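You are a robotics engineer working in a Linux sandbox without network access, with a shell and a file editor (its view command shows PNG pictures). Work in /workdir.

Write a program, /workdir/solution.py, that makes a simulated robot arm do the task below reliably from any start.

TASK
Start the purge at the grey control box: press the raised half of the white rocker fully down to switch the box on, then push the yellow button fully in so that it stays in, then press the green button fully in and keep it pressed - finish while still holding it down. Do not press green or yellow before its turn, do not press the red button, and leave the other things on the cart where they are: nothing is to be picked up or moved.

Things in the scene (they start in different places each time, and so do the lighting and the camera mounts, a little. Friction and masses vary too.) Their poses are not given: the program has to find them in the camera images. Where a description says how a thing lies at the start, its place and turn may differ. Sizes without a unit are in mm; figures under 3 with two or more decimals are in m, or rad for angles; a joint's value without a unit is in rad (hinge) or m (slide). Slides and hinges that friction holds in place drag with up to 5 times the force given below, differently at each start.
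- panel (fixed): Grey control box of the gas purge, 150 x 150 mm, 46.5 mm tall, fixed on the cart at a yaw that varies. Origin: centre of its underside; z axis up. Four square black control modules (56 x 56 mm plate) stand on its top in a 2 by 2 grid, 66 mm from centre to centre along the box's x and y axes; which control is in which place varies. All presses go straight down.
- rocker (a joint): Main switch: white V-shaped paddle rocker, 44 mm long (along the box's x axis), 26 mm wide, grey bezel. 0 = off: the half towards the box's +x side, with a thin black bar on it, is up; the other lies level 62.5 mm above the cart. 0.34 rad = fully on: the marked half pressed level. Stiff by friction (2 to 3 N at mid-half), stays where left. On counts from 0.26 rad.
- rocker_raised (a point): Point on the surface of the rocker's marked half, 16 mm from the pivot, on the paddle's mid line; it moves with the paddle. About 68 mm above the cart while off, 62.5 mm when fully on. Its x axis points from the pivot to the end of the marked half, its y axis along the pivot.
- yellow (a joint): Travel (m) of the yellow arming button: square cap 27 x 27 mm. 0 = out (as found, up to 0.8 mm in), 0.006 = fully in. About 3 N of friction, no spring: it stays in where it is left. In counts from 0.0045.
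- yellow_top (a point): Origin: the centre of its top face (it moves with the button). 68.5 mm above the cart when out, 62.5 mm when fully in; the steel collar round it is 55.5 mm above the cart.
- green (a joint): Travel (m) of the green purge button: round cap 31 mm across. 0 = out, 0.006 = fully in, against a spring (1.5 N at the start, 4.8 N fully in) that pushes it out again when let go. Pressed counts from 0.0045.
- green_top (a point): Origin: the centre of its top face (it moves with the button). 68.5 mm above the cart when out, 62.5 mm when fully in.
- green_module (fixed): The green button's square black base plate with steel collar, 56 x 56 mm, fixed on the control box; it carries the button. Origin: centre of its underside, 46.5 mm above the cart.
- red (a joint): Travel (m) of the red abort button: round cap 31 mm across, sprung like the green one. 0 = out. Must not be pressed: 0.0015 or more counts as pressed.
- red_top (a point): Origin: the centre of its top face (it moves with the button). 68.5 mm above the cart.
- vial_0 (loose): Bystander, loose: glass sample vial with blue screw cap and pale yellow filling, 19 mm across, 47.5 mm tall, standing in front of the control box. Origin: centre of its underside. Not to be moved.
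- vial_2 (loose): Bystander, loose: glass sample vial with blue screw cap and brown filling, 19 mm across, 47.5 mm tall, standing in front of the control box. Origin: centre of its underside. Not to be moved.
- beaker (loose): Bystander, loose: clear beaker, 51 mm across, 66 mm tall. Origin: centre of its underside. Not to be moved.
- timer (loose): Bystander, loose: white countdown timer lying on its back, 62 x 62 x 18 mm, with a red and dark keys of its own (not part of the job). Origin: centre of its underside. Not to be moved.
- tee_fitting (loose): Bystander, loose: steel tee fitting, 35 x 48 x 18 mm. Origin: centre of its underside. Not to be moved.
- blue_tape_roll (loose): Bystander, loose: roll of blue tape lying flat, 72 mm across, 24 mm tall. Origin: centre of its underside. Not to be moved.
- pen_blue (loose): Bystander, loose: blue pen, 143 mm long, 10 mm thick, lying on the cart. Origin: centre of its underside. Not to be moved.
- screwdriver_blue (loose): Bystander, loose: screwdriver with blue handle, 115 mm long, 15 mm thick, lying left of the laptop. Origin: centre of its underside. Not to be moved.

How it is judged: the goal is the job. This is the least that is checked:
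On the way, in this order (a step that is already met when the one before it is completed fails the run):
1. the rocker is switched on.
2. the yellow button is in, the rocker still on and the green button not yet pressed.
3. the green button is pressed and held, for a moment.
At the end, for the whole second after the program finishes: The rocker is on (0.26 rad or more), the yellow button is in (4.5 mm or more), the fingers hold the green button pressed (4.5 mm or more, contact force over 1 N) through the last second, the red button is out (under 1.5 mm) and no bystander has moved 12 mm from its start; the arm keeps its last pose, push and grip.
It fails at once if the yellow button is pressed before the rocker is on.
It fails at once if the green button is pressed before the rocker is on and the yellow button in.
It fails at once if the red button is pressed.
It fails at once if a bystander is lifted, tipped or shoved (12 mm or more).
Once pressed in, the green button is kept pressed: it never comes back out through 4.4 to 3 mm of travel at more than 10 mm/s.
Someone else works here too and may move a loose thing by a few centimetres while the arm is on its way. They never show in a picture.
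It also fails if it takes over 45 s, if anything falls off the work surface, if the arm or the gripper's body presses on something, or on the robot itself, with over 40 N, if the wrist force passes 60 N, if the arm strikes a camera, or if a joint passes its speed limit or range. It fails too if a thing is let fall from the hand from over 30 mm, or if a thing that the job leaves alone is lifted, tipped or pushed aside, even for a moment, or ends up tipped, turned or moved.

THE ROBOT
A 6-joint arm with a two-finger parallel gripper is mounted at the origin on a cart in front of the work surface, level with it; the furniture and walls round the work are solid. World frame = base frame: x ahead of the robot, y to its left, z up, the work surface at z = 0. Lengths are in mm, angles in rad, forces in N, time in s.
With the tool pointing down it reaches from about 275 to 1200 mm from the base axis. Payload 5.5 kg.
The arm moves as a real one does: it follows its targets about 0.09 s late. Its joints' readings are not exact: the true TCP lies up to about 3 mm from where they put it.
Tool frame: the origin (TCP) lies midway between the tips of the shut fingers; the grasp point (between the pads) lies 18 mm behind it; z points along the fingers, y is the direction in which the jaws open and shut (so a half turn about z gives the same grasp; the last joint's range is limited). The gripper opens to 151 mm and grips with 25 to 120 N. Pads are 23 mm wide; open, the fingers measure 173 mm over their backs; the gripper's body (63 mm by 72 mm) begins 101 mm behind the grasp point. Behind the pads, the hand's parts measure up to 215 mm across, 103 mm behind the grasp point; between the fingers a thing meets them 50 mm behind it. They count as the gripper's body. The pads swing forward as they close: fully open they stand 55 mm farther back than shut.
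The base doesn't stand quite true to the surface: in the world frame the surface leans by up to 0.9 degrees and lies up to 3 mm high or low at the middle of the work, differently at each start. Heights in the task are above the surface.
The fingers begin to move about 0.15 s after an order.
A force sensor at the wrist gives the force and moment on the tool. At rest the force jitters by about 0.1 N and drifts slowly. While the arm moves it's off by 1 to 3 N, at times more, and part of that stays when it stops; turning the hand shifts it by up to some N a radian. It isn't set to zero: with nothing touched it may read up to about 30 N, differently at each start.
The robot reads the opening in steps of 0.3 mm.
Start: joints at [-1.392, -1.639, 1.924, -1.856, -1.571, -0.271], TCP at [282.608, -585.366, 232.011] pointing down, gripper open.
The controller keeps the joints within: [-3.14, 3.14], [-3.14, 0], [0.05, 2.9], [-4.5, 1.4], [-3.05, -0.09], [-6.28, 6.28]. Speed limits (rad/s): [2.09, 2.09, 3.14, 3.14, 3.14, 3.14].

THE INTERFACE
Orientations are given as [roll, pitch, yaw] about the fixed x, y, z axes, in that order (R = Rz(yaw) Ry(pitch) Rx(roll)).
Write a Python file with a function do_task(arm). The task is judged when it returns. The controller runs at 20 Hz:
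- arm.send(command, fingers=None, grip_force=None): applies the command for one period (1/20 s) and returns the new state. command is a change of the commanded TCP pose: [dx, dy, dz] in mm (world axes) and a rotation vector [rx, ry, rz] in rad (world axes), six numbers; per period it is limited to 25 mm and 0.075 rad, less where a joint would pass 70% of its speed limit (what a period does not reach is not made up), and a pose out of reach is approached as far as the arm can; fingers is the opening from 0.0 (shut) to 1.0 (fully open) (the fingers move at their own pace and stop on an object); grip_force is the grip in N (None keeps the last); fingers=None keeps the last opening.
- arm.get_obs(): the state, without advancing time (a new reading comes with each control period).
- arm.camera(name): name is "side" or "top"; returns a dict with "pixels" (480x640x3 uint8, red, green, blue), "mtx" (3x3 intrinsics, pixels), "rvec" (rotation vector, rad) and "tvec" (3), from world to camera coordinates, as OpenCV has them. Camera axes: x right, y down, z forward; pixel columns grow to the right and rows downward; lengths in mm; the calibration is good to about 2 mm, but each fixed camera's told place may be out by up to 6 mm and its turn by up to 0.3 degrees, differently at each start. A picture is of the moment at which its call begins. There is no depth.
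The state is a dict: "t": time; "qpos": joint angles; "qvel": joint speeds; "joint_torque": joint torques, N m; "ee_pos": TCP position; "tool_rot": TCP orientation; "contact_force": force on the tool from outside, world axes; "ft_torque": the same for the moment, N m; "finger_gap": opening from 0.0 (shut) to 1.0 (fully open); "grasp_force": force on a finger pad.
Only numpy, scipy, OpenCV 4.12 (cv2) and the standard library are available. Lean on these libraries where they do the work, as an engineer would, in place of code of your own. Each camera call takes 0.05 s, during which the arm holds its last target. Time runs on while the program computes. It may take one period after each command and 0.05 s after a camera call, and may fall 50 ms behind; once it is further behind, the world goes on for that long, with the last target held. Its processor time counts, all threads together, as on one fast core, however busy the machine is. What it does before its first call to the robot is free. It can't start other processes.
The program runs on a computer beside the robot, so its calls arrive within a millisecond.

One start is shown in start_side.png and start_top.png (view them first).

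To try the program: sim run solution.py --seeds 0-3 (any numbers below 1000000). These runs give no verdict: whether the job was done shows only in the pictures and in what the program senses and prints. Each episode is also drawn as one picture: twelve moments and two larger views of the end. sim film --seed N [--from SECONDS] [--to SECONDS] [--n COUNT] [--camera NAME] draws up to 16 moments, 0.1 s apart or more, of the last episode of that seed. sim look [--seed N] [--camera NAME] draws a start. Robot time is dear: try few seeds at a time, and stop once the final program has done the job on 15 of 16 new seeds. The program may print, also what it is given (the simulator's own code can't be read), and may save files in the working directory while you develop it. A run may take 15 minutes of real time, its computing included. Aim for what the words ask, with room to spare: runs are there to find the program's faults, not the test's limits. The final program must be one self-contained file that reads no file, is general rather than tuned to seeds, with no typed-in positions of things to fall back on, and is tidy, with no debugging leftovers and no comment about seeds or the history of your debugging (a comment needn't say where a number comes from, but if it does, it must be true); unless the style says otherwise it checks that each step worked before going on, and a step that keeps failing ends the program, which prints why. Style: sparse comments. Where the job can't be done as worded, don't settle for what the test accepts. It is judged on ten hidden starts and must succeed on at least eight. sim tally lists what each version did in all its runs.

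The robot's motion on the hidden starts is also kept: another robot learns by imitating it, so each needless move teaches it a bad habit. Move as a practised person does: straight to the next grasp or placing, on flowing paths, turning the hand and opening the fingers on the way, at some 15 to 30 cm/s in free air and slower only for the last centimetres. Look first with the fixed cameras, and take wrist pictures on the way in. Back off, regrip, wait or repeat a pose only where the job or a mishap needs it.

View /workdir/start_side.png

View /workdir/start_top.png

```bash
cd /workdir; ls -la; sim --help; sim run --help; sim look --help; sim film --help
```

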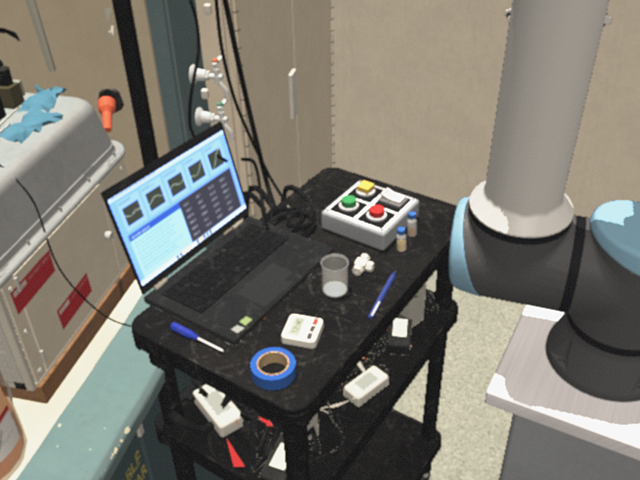

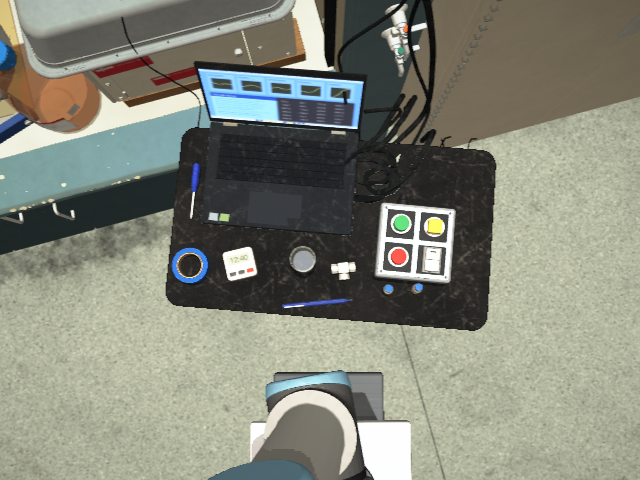

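```text
total 920
drwxr-xr-x  3 agent agent   4096 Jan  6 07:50 .
drwxr-xr-x 23 root  root    4096 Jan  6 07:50 ..
drwxr-xr-x  2 agent agent   4096 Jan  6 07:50 pics
-rw-r--r--  1 agent agent 488255 Jan  1  1970 start_side.png
-rw-r--r--  1 agent agent 436550 Jan  1  1970 start_top.png
usage: sim [-h] {run,look,film,tally} ...

positional arguments:
  {run,look,film,tally}

options:
  -h, --help            show this help message and exit
usage: sim run [-h] [--seeds SEEDS] [--film] program

positional arguments:
  program

options:
  -h, --help     show this help message and exit
  --seeds SEEDS
  --film
usage: sim look [-h] [--seed SEED] [--camera CAMERA]

options:
  -h, --help       show this help message and exit
  --seed SEED
  --camera CAMERA
usage: sim film [-h] [--seed SEED] [--from START] [--to STOP] [--n N]
                [--camera CAMERA]

options:
  -h, --help       show this help message and exit
  --seed SEED
  --from START
  --to STOP
  --n N
  --camera CAMERA
```

```bash
cd /workdir; mkdir -p data; cat > grab.py <<'E'
import numpy as np, pickle, time, os
def do_task(arm):
    d={n:arm.camera(n) for n in ("top","side")}
    d['obs']=arm.get_obs()
    k=len(os.listdir('data'))
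    pickle.dump(d,open(f'data/s{k}.pkl','wb'))
    print(k,d['obs'])
    for n in ("top","side"): print({k:v for k,v in d[n].items() if k!='pixels'})
E
sim run grab.py --seeds 0-1; ls data pics; sim look --seed 2 --camera top; sim look --seed 3
```

```text
seed 0: ran (1.4 s)
  peaks (forces smoothed over 0.04 s; joint_speed as a share of its limit): {'wrist_N': 0.07, 'joint_speed': 0.0}
  printed:
    1 {'t': 0.1, 'qpos': array([-1.39197708, -1.63871143,  1.92419979, -1.85631079, -1.57078505,
           -0.2709878 ]), 'qvel': array([ 0.00028184, -0.0004494 ,  0.00060342,  0.00060419,  0.00028986,
            0.00045636]), 'joint_torque': array([-3.02695189e-01, -3.99848182e+01, -4.72912802e+01, -4.55475887e+00,
            1.50004355e-02,  7.82786118e-03]), 'ee_pos': array([ 282.62827393, -585.36230553,  232.01947022]), 'tool_rot': array([-3.14158877e+00, -2.81735190e-05, -1.12098928e+00]), 'contact_force': array([ 2.56118102,  4.80285155, -8.16442932]), 'ft_torque': array([ 0.15153527, -0.01114612,  0.04129577]), 'grasp_force': 0.0, 'finger_gap': 1.0000663129973475}
    {'mtx': array([[680.92299013,   0.        , 320.0334875 ],
           [  0.        , 680.92299013, 237.48484905],
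           [  0.        ,   0.        ,   1.        ]]), 'rvec': array([ 2.16807938, -2.16303683,  0.10403638]), 'tvec': array([  24.04087087,  529.55381967, 1333.81039244])}
    {'mtx': array([[704.10013891,   0.        , 324.07224413],
           [  0.        , 704.10013891, 235.05939111],
           [  0.        ,   0.        ,   1.        ]]), 'rvec': array([ 0.65074602, -2.52603117,  1.26567152]), 'tvec': array([ 439.04006143,  201.01866945, 1167.60902231])}
seed 1: ran (1.4 s)
  peaks (forces smoothed over 0.04 s; joint_speed as a share of its limit): {'wrist_N': 0.03, 'joint_speed': 0.0}
  printed:
    0 {'t': 0.1, 'qpos': array([-1.39201605, -1.63871137,  1.92419395, -1.85626106, -1.57082375,
           -0.27098697]), 'qvel': array([ 9.87764812e-05, -2.16194401e-04,  1.06756837e-03,  1.18944585e-03,
            2.32405082e-04,  1.84510451e-04]), 'joint_torque': array([ 4.66872273e-01, -4.05451325e+01, -4.71799820e+01, -4.51171625e+00,
            4.02461567e-02,  1.44315021e-02]), 'ee_pos': array([ 282.58728721, -585.35972824,  232.01735752]), 'tool_rot': array([ 3.14157101e+00,  2.45434011e-05, -1.12102908e+00]), 'contact_force': array([ 0.95865205, -4.72890019, -2.06877858]), 'ft_torque': array([ 0.01493149,  0.0072305 , -0.00143001]), 'grasp_force': 0.0, 'finger_gap': 1.0000663129973475}
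    {'mtx': array([[680.92299013,   0.        , 320.0334875 ],
           [  0.        , 680.92299013, 237.48484905],
           [  0.        ,   0.        ,   1.        ]]), 'rvec': array([ 2.1702623 , -2.21187003,  0.07970269]), 'tvec': array([  17.35932055,  495.90904007, 1345.55978545])}
    {'mtx': array([[704.10013891,   0.        , 324.07224413],
           [  0.        , 704.10013891, 235.05939111],
           [  0.        ,   0.        ,   1.        ]]), 'rvec': array([ 0.64973807, -2.56070844,  1.26605071]), 'tvec': array([ 436.59463498,  200.67820903, 1191.88311834])}
2 run
data:
s0.pkl
s1.pkl

pics:
picture: /workdir/pics/look_1.png
picture: /workdir/pics/look_2.png
```

View /workdir/pics/look_1.png

View /workdir/pics/look_2.png

```bash
cd /workdir; sim tally; python3 -c "import cv2,scipy,matplotlib;print(1)"; nproc
```

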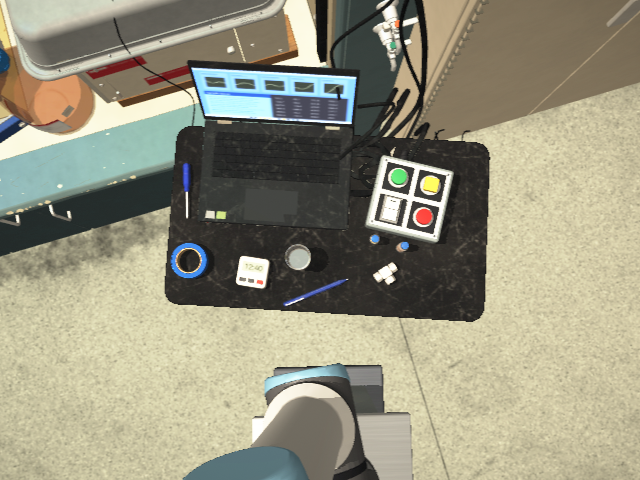

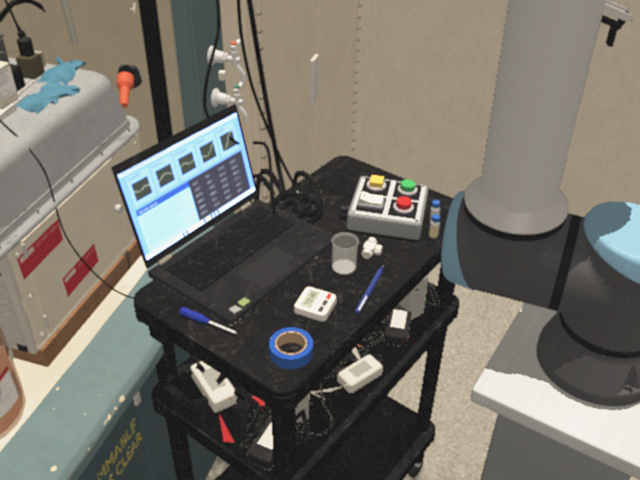

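```text
version 1, grab.py: 2 runs, on seeds 0-1; peak wrist force 0 N, highest fall 0 mm, largest shift of a thing to be left alone 0 mm
The program as it stands hasn't run.
4
Traceback (most recent call last):
  File "<string>", line 1, in <module>
    import cv2,scipy,matplotlib;print(1)
    ^^^^^^^^^^^^^^^^^^^^^^^^^^^
ModuleNotFoundError: No module named 'matplotlib'
```

```bash
cd /workdir; cat > grab.py <<'E'
import numpy as np, pickle, os
def do_task(arm):
    d={n:arm.camera(n) for n in ("top","side")}
    d['obs']=arm.get_obs()
    k=int(d['top']['pixels'].sum())%100000
    pickle.dump(d,open(f'data/g{k}.pkl','wb'))
    print(k)
E
sim run grab.py --seeds 2-11 | grep -A1 -E "printed|seed" | grep -vE "peaks|printed|--" | paste - -
cat > zoom.py <<'E'
import pickle,glob,cv2,numpy as np
def proj(c,P): return cv2.projectPoints(np.array(P,float).reshape(-1,3),c['rvec'],c['tvec'],c['mtx'],None)[0].reshape(-1,2)
def ortho(c,cx,cy,z,half,s):
    g=np.arange(-half,half,1/s); X,Y=np.meshgrid(g,g,indexing='ij')
    P=np.stack([cx-X,cy-Y,np.full_like(X,z)],-1); uv=proj(c,P).reshape(*X.shape,2).astype('f')
    return cv2.remap(c['pixels'],uv[...,0],uv[...,1],cv2.INTER_CUBIC)
if __name__=='__main__':
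  T=[]
  for f in sorted(glob.glob('data/*.pkl')):
    d=pickle.load(open(f,'rb'))
    for n in('top','side'):
        R=cv2.Rodrigues(d[n]['rvec'])[0]; print(f,n,(-R.T@d[n]['tvec']).round(),end=' ')
    print()
    T.append(ortho(d['top'],560,-170,62,150,1.3))
  cv2.imwrite('z.png',np.vstack([np.hstack(T[i:i+4]) for i in (0,4,8)])[...,::-1])
E
python3 zoom.py
```

View /workdir/z.png

```text
seed 2: ran (1.4 s)	    52560
seed 3: ran (1.4 s)	    62973
seed 4: ran (1.4 s)	    97064
seed 5: ran (1.4 s)	    80056
seed 6: ran (1.4 s)	    6604
seed 7: ran (1.4 s)	    11670
seed 8: ran (1.4 s)	    63570
seed 9: ran (1.4 s)	    90062
seed 10: ran (1.4 s)	    7458
seed 11: ran (1.4 s)	    53598
data/g11670.pkl top [ 381.    9. 1371.] data/g11670.pkl side [-35. 900. 856.] 
data/g52560.pkl top [ 372.   -5. 1402.] data/g52560.pkl side [-10. 920. 879.] 
data/g53598.pkl top [ 359.   21. 1368.] data/g53598.pkl side [-30. 931. 848.] 
data/g62973.pkl top [ 370.    3. 1393.] data/g62973.pkl side [-44. 923. 861.] 
data/g63570.pkl top [ 372.   24. 1393.] data/g63570.pkl side [  2. 938. 871.] 
data/g6604.pkl top [ 389.   -7. 1405.] data/g6604.pkl side [-18. 922. 888.] 
data/g7458.pkl top [ 393.    4. 1407.] data/g7458.pkl side [ -7. 944. 865.] 
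data/g80056.pkl top [ 366.   -3. 1400.] data/g80056.pkl side [ -2. 913. 873.] 
data/g90062.pkl top [ 378.   18. 1398.] data/g90062.pkl side [ -3. 914. 860.] 
data/g97064.pkl top [ 404.   19. 1374.] data/g97064.pkl side [-16. 938. 882.] 
data/s0.pkl top [ 407.   18. 1375.] data/s0.pkl side [ -2. 935. 882.] 
data/s1.pkl top [ 390.   16. 1381.] data/s1.pkl side [-30. 922. 863.]
```

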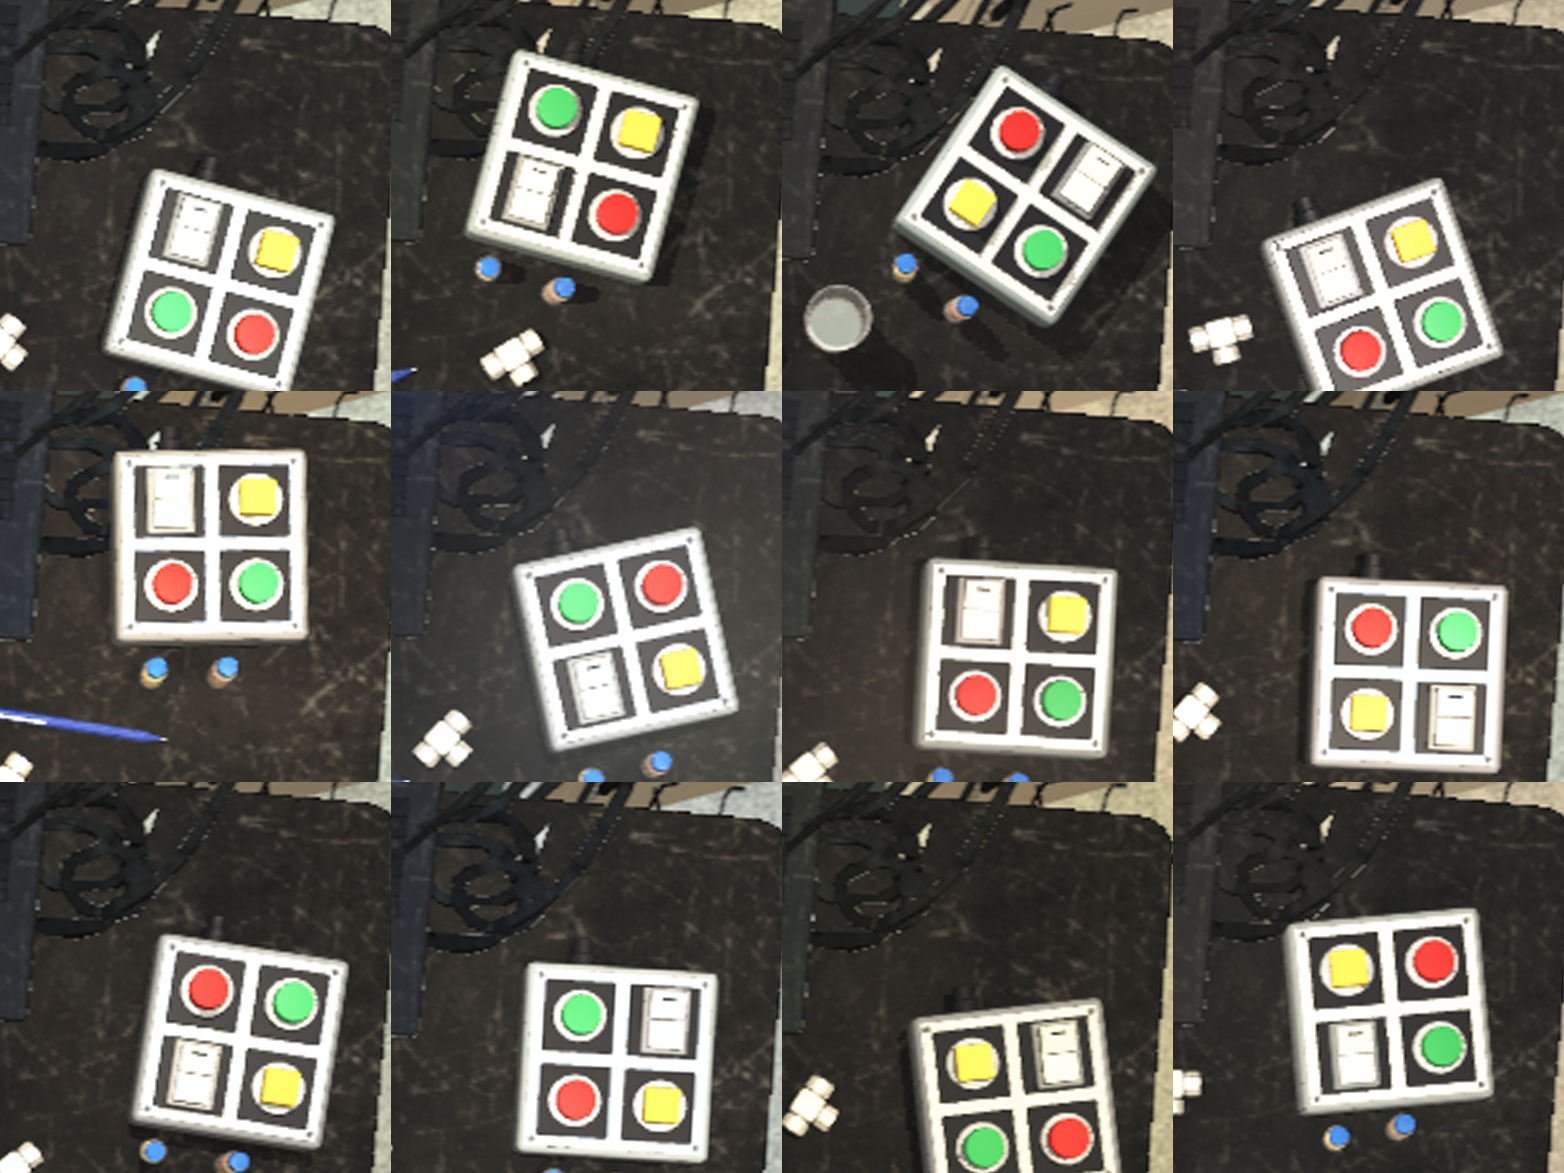

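```bash
cd /workdir; cat > zs.py <<'E'
import pickle,glob,cv2,numpy as np
from zoom import *
T=[];U=[]
for f in sorted(glob.glob('data/*.pkl')):
    d=pickle.load(open(f,'rb'))
    u,v=proj(d['side'],[520,-200,60])[0].astype(int)
    T.append(cv2.resize(d['side']['pixels'][v-55:v+55,u-75:u+75],None,fx=2.7,fy=2.7,interpolation=cv2.INTER_CUBIC))
cv2.imwrite('z.png',np.vstack([np.hstack(T[i:i+4]) for i in (0,4,8)])[...,::-1])
E
python3 zs.py
```

View /workdir/z.png

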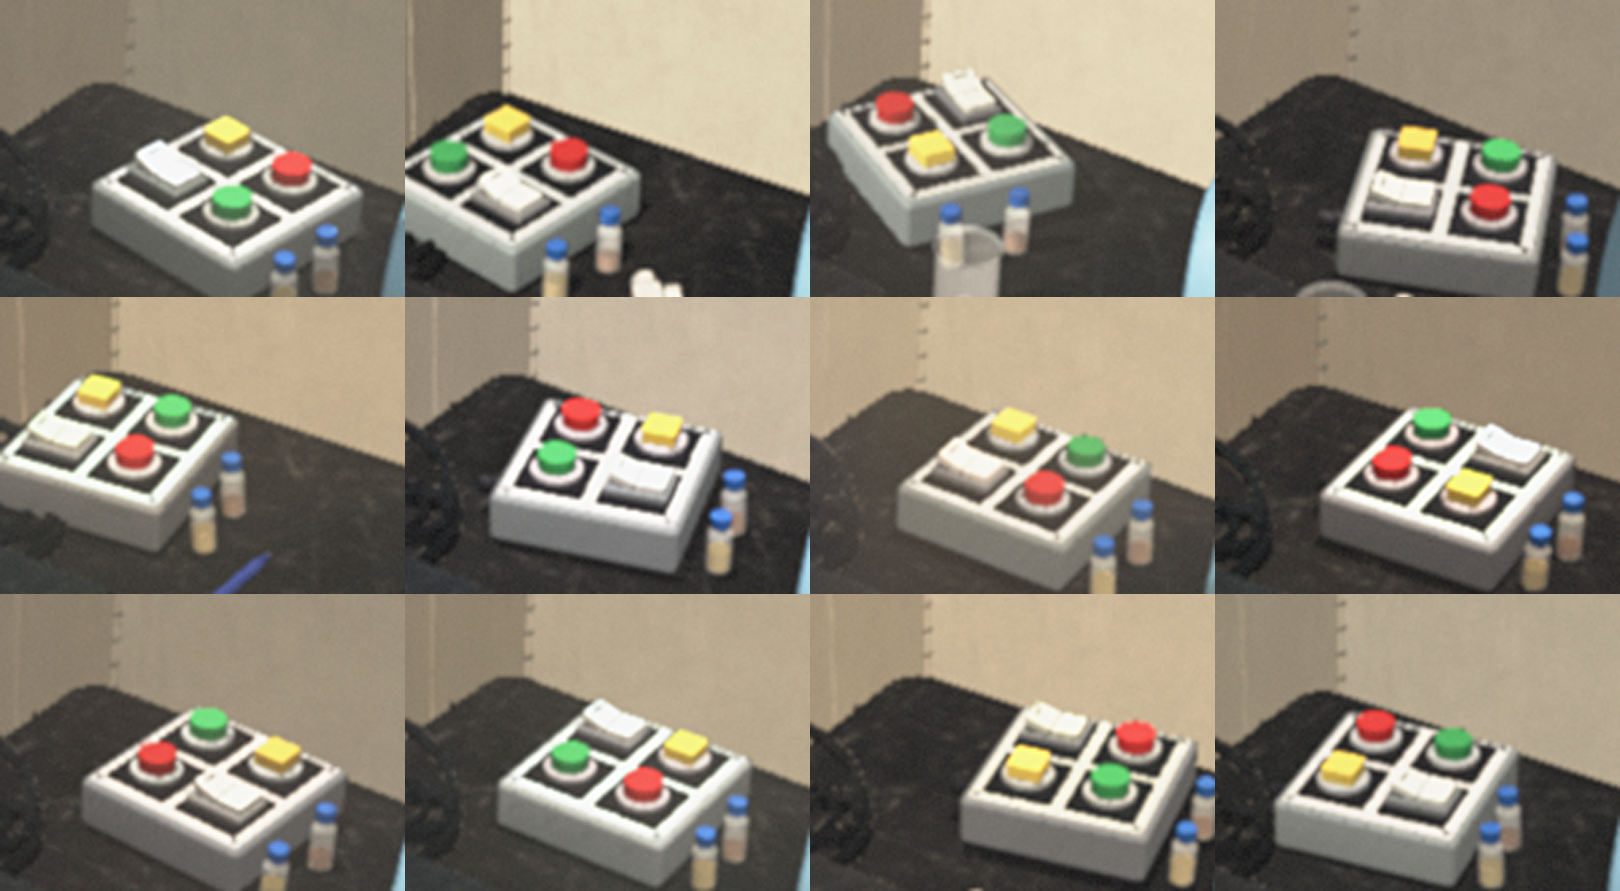

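```bash
cd /workdir; cat > percep.py <<'E'
import itertools

import cv2
import numpy as np
from scipy.optimize import least_squares
from scipy.spatial.transform import Rotation

PITCH = 66.0
CAP_MID_Z = 62.0
HUES = {"red": 0, "yellow": 27, "green": 68}


class Failure(Exception):
    pass


def project(cam, points):
    points = np.asarray(points, float).reshape(-1, 3)
    return cv2.projectPoints(points, cam["rvec"], cam["tvec"], cam["mtx"], None)[0].reshape(-1, 2)


def sight_line(cam, pixel):
    to_world = cv2.Rodrigues(cam["rvec"])[0].T
    ray = to_world @ np.linalg.solve(cam["mtx"], [*pixel, 1.0])
    return -to_world @ np.ravel(cam["tvec"]), ray / np.linalg.norm(ray)


def on_plane(cam, pixel, z):
    eye, ray = sight_line(cam, pixel)
    return eye + ray * (z - eye[2]) / ray[2]


def cap_candidates(cam, colour):
    hue, sat, val = cv2.split(cv2.cvtColor(cam["pixels"], cv2.COLOR_RGB2HSV).astype(int))
    mask = (abs((hue - HUES[colour] + 90) % 180 - 90) <= 12) & (sat > 85) & (val > 60)
    _, _, stats, centres = cv2.connectedComponentsWithStats(mask.astype(np.uint8))
    found = []
    for area, pixel in zip(stats[1:, cv2.CC_STAT_AREA], centres[1:]):
        point = on_plane(cam, pixel, CAP_MID_Z)
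        mm_per_pixel = np.linalg.norm(point - sight_line(cam, pixel)[0]) / cam["mtx"][0, 0]
        if 350 < area * mm_per_pixel**2 < 1400:
            found.append((point[:2],area * mm_per_pixel**2))
    return found

def find_caps(cam):
    best, best_error = None, 9.0
    for trio in itertools.product(*(cap_candidates(cam, c) for c in HUES)):
        sides = sorted(np.linalg.norm(a[0] - b[0]) for a, b in itertools.combinations(trio, 2))
        error = np.abs(sides - PITCH * np.sqrt([1, 1, 2])).max()
        if error < best_error:
            best, best_error = trio, error
    return best,best_error
E
cat > t.py <<'E'
from percep import *
import pickle,glob
np.set_printoptions(precision=1,suppress=True)
for f in sorted(glob.glob('data/*.pkl')):
    d=pickle.load(open(f,'rb'))
    a,ea=find_caps(d['top']);b,eb=find_caps(d['side'])
    A=np.array([x[0] for x in a]);B=np.array([x[0] for x in b])
    print(f,round(ea,1),round(eb,1),A.mean(0),(B-A).mean(0),(B-A).std(0),np.array([x[1] for x in a+b]),[len(cap_candidates(d[n],c)) for n in('top','side') for c in HUES])
    for n,t in (('top',A),('side',B)):
        uv=project(d[n],np.c_[t,[68]*3]).round().astype(int); h=cv2.cvtColor(d[n]['pixels'],cv2.COLOR_RGB2HSV); print('    ',*[h[v,u] for u,v in uv],end='')
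    print()
E
python3 t.py
```

```text
data/g11670.pkl 0.1 3.6 [ 480.2 -199.8] [-0.6  1.7] [0.6 1.9] [767.2 799.5 727.5 670.4 739.8 462.2] [1, 3, 1, 2, 3, 1]
     [  3 160 255] [ 30 133 255] [ 68 120 253]     [  1 158 246] [ 30 115 247] [ 65 121 230]
data/g52560.pkl 0.4 0.8 [ 593.9 -184. ] [-1.2 14.3] [0.3 0.5] [838.7 853.5 762.3 730.5 857.1 589.7] [2, 3, 1, 3, 3, 1]
     [  1 191 254] [ 30 157 255] [ 65 146 234]     [  1 186 229] [ 28 135 247] [ 65 135 185]
data/g53598.pkl 0.7 1.8 [ 560.3 -196.5] [20.5 -0. ] [0.5 0.5] [835.5 778.8 756.5 755.3 819.5 566.5] [1, 3, 1, 3, 2, 1]
     [  1 196 251] [ 30 153 255] [ 66 153 231]     [  2 168 223] [ 28 126 246] [ 64 119 191]
data/g62973.pkl 0.4 2.9 [ 476.1 -198.1] [ 2.  -1.6] [0.6 1.3] [774.8 793.4 747.3 759.5 782.9 617.8] [2, 4, 1, 2, 2, 1]
     [  2 169 254] [ 30 131 255] [ 66 130 245]     [  1 181 240] [ 27 136 247] [ 65 135 218]
data/g63570.pkl 0.3 2.1 [ 584.4 -196.3] [  2.4 -14.1] [0.5 0.9] [761.2 801.2 736.4 728.6 790.4 624.6] [1, 14, 1, 4, 3, 1]
     [  3 167 255] [ 30 132 255] [ 66 119 254]     [  2 165 245] [ 30 117 246] [ 63 120 228]
data/g6604.pkl 0.2 1.6 [ 535.  -211.7] [ 2.4 -1.9] [0.8 0.9] [779.7 787.  715.7 762.3 711.8 654.2] [4, 2, 1, 5, 2, 1]
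     [  2 155 253] [ 30 125 254] [ 67 116 251]     [  1 170 247] [ 30 118 247] [ 66 131 230]
data/g7458.pkl 0.2 3.4 [ 495.7 -214.1] [-1.5  8.7] [0.5 1.4] [776.4 810.8 747.1 733.6 752.  488.8] [3, 4, 1, 4, 3, 1]
     [  2 170 254] [ 30 136 255] [ 64 129 229]     [  2 165 239] [ 29 116 247] [ 61 108 194]
data/g80056.pkl 0.8 2.7 [ 505.1 -193.7] [0.7 2.7] [0.2 0.9] [739.9 752.4 734.  703.4 770.2 567.8] [2, 5, 1, 4, 3, 1]
     [  3 165 254] [ 30 124 255] [ 66 111 254]     [  1 169 247] [ 30 115 247] [ 65 130 236]
data/g90062.pkl 0.3 1.2 [ 522.3 -220.4] [-9.9 18.4] [0.8 0.8] [780.3 806.2 759.1 653.2 724.4 519.8] [2, 3, 1, 2, 2, 1]
     [  2 174 254] [ 30 151 254] [ 66 131 250]     [  1 173 239] [ 28 129 247] [ 64 123 226]
data/g97064.pkl 0.5 1.1 [ 486.3 -185.3] [ 6.3 -0.7] [0.3 0.4] [739.8 816.9 738.1 693.7 694.9 563.1] [1, 5, 1, 4, 2, 1]
     [  3 167 254] [ 30 146 255] [ 66 134 250]     [  1 163 245] [ 30 117 246] [ 64 127 221]
data/s0.pkl 0.3 1.8 [ 453.1 -194.3] [  3.5 -12.8] [0.4 0.9] [834.9 815.4 748.7 785.5 833.6 655.6] [1, 5, 1, 5, 4, 1]
     [  2 190 254] [ 30 150 255] [ 64 148 225]     [  1 169 247] [ 30 112 247] [ 64 133 216]
data/s1.pkl 0.5 2.4 [ 548.8 -200.6] [-10.   13.8] [0.3 1.2] [836.5 811.7 785.9 736.5 752.5 551.5] [2, 4, 1, 3, 2, 1]
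     [  1 190 253] [ 30 155 255] [ 65 151 220]     [  1 183 236] [ 28 131 247] [ 65 133 186]
```

```bash
cd /workdir; cat >> percep.py <<'E'

def layout(cam):
    trio,_=find_caps(cam); P=np.array([t[0] for t in trio])
    i=np.argmin([np.linalg.norm(P-p,axis=1).sum() for p in P])
    a,b=np.delete(P,i,0); r=a+b-P[i]
    ang=[np.arctan2(*(q-P[i])[::-1]) for q in (a,b)]
    yaw=np.angle(np.exp(4j*np.array(ang)).sum())/4
    return P,r,yaw
def patch(cam,c,yaw,z,g):
    X,Y=np.meshgrid(g,g,indexing='ij'); co,si=np.cos(yaw),np.sin(yaw)
    P=np.stack([c[0]+co*X-si*Y,c[1]+si*X+co*Y,np.full_like(X,z)],-1)
    uv=project(cam,P).reshape(*X.shape,2).astype('f')
    return cv2.remap(cam['pixels'],uv[...,0],uv[...,1],cv2.INTER_CUBIC)
E
cat > t2.py <<'E'
from percep import *
import pickle,glob
T=[]
for f in sorted(glob.glob('data/*.pkl')):
    d=pickle.load(open(f,'rb'))
    P,r,yaw=layout(d['top'])
    T.append(patch(d['top'],r,yaw,65,np.arange(-35,35,.25))[::-1,::-1])
    p=patch(d['top'],r,yaw,65,np.arange(-30,31,1.)).mean(2)
    print(np.degrees(yaw).round(),(255-p[8:53,26:35].mean(1)).astype(int).tolist())
cv2.imwrite('z.png',np.vstack([np.hstack(T[i:i+4]) for i in (0,4,8)])[...,::-1])
E
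python3 t2.py
(cat percep.py; cat <<'E'
import pickle
def do_task(arm):
    top,side=arm.camera('top'),arm.camera('side')
    P,r,yaw=layout(top); P2,r2,_=layout(side)
    off=(P2-P).mean(0)*[.45,.25]; P=P+off; r=r+off
    ax=np.array([np.cos(yaw),np.sin(yaw)])
    o=arm.get_obs(); cur=o['ee_pos'].copy(); log=[]; pics=[(o,top,side)]
    def go(p,n,dyaw=0,snap=0):
        nonlocal cur
        s=np.linspace(0,1,n+1); s=s*s*(3-2*s); d=np.array(p)-cur
        for i,ds in enumerate(np.diff(s)):
            o=arm.send([*(d*ds),0,0,dyaw*ds],fingers=0.0); cur=cur+d*ds; log.append((cur.copy(),o))
            if snap and i%snap==snap-1: pics.append((o,arm.camera('top'),arm.camera('side')))
    def snap():
        go(cur,5); pics.append((arm.get_obs(),arm.camera('top'),arm.camera('side')))
    def press(lim):
        nonlocal cur
        go(cur,5); f0=log[-1][1]['contact_force'][2]
        while cur[2]>50:
            o=arm.send([0,0,-.25,0,0,0]); cur=cur+[0,0,-.25]; log.append((cur.copy(),o))
            if o['contact_force'][2]-f0>lim: break
        snap()
    t=r+ax*19
    go([*t,130],50,yaw-np.pi/2-o['tool_rot'][2],10); snap()
    go([*t,80],12); snap(); press(20); go([*t,90],10)
    go([*P[1],90],12); go([*P[1],78],6); press(20); go([*P[1],90],10)
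    go([*P[2],90],12); go([*P[2],78],6); press(12)
    pickle.dump((log,pics,P,r,yaw),open('exp1.pkl','wb'))
E
) > exp1.py; sim run exp1.py --seeds 11
```

View /workdir/z.png

```text
-15.0 [27, 2, 0, 0, 0, 0, 0, 0, 0, 0, 0, 0, 0, 0, 0, 0, 0, 0, 0, 0, 4, 20, 24, 9, 0, 0, 0, 0, 0, 0, 0, 0, 0, 0, 0, 4, 43, 93, 82, 25, 1, 0, 0, 4, 29]
-15.0 [21, 1, 0, 0, 0, 0, 0, 0, 0, 0, 0, 0, 0, 0, 0, 0, 0, 0, 0, 0, 15, 39, 34, 8, 0, 0, 0, 0, 0, 0, 0, 0, 0, 0, 0, 2, 39, 94, 86, 27, 1, 0, 0, 12, 52]
-33.0 [1, 0, 0, 1, 1, 1, 1, 1, 1, 1, 1, 1, 1, 1, 1, 1, 1, 0, 0, 9, 31, 31, 9, 0, 1, 2, 2, 2, 2, 2, 2, 2, 2, 1, 0, 13, 67, 99, 56, 7, 0, 0, 2, 25, 70]
20.0 [33, 5, 0, 0, 0, 0, 0, 0, 0, 0, 0, 0, 0, 0, 0, 0, 0, 0, 0, 0, 4, 26, 34, 15, 1, 1, 2, 2, 2, 2, 2, 2, 2, 0, 0, 17, 76, 115, 75, 16, 1, 0, 7, 34, 51]
0.0 [5, 0, 0, 0, 0, 0, 0, 0, 0, 0, 0, 0, 0, 0, 0, 0, 0, 0, 0, 1, 2, 2, 0, 0, 0, 0, 0, 0, 0, 0, 0, 0, 0, 0, 0, 11, 34, 47, 44, 28, 7, 0, 0, 12, 41]
12.0 [32, 8, 0, 0, 0, 0, 0, 0, 0, 0, 0, 0, 0, 0, 0, 0, 0, 0, 0, 0, 2, 21, 37, 23, 2, 0, 0, 1, 1, 1, 1, 1, 1, 0, 0, 8, 60, 114, 91, 24, 1, 0, 2, 18, 36]
-4.0 [16, 0, 0, 0, 0, 0, 0, 0, 0, 0, 0, 0, 0, 0, 0, 0, 0, 0, 0, 1, 4, 5, 4, 3, 1, 1, 1, 1, 1, 1, 1, 1, 1, 0, 0, 26, 87, 102, 60, 21, 6, 0, 0, 18, 59]
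-3.0 [41, 31, 5, 0, 0, 0, 0, 0, 0, 0, 0, 0, 0, 0, 0, 0, 0, 0, 0, 0, 1, 37, 56, 29, 0, 0, 0, 0, 0, 0, 0, 0, 0, 0, 0, 0, 29, 140, 161, 57, 0, 0, 3, 11, 22]
-9.0 [67, 9, 0, 0, 0, 0, 0, 0, 0, 0, 0, 0, 0, 0, 0, 0, 0, 0, 0, 0, 1, 23, 43, 31, 6, 0, 1, 2, 2, 2, 2, 2, 2, 1, 0, 7, 58, 119, 118, 57, 9, 0, 0, 8, 21]
-4.0 [17, 0, 0, 0, 0, 0, 0, 0, 0, 0, 0, 0, 0, 0, 0, 0, 0, 0, 0, 0, 3, 67, 100, 48, 0, 0, 0, 0, 0, 0, 0, 0, 0, 0, 0, 0, 51, 152, 143, 36, 0, 0, 2, 9, 25]
6.0 [102, 51, 5, 0, 3, 3, 3, 3, 3, 3, 3, 3, 3, 3, 3, 3, 3, 3, 3, 2, 5, 28, 45, 29, 8, 7, 9, 9, 9, 9, 9, 9, 9, 8, 4, 7, 69, 151, 135, 51, 11, 5, 5, 15, 42]
5.0 [56, 9, 0, 0, 1, 1, 1, 1, 1, 1, 1, 1, 1, 1, 1, 1, 1, 1, 1, 0, 0, 9, 30, 29, 10, 1, 2, 2, 2, 2, 2, 2, 2, 1, 0, 13, 48, 90, 101, 61, 10, 0, 1, 23, 59]
seed 11: ran (21.0 s)
  peaks (forces smoothed over 0.04 s; joint_speed as a share of its limit): {'wrist_N': 31.06, 'joint_speed': 0.33}
seed 11 drawn, picture: /workdir/pics/film_13_11.png
1 run
```

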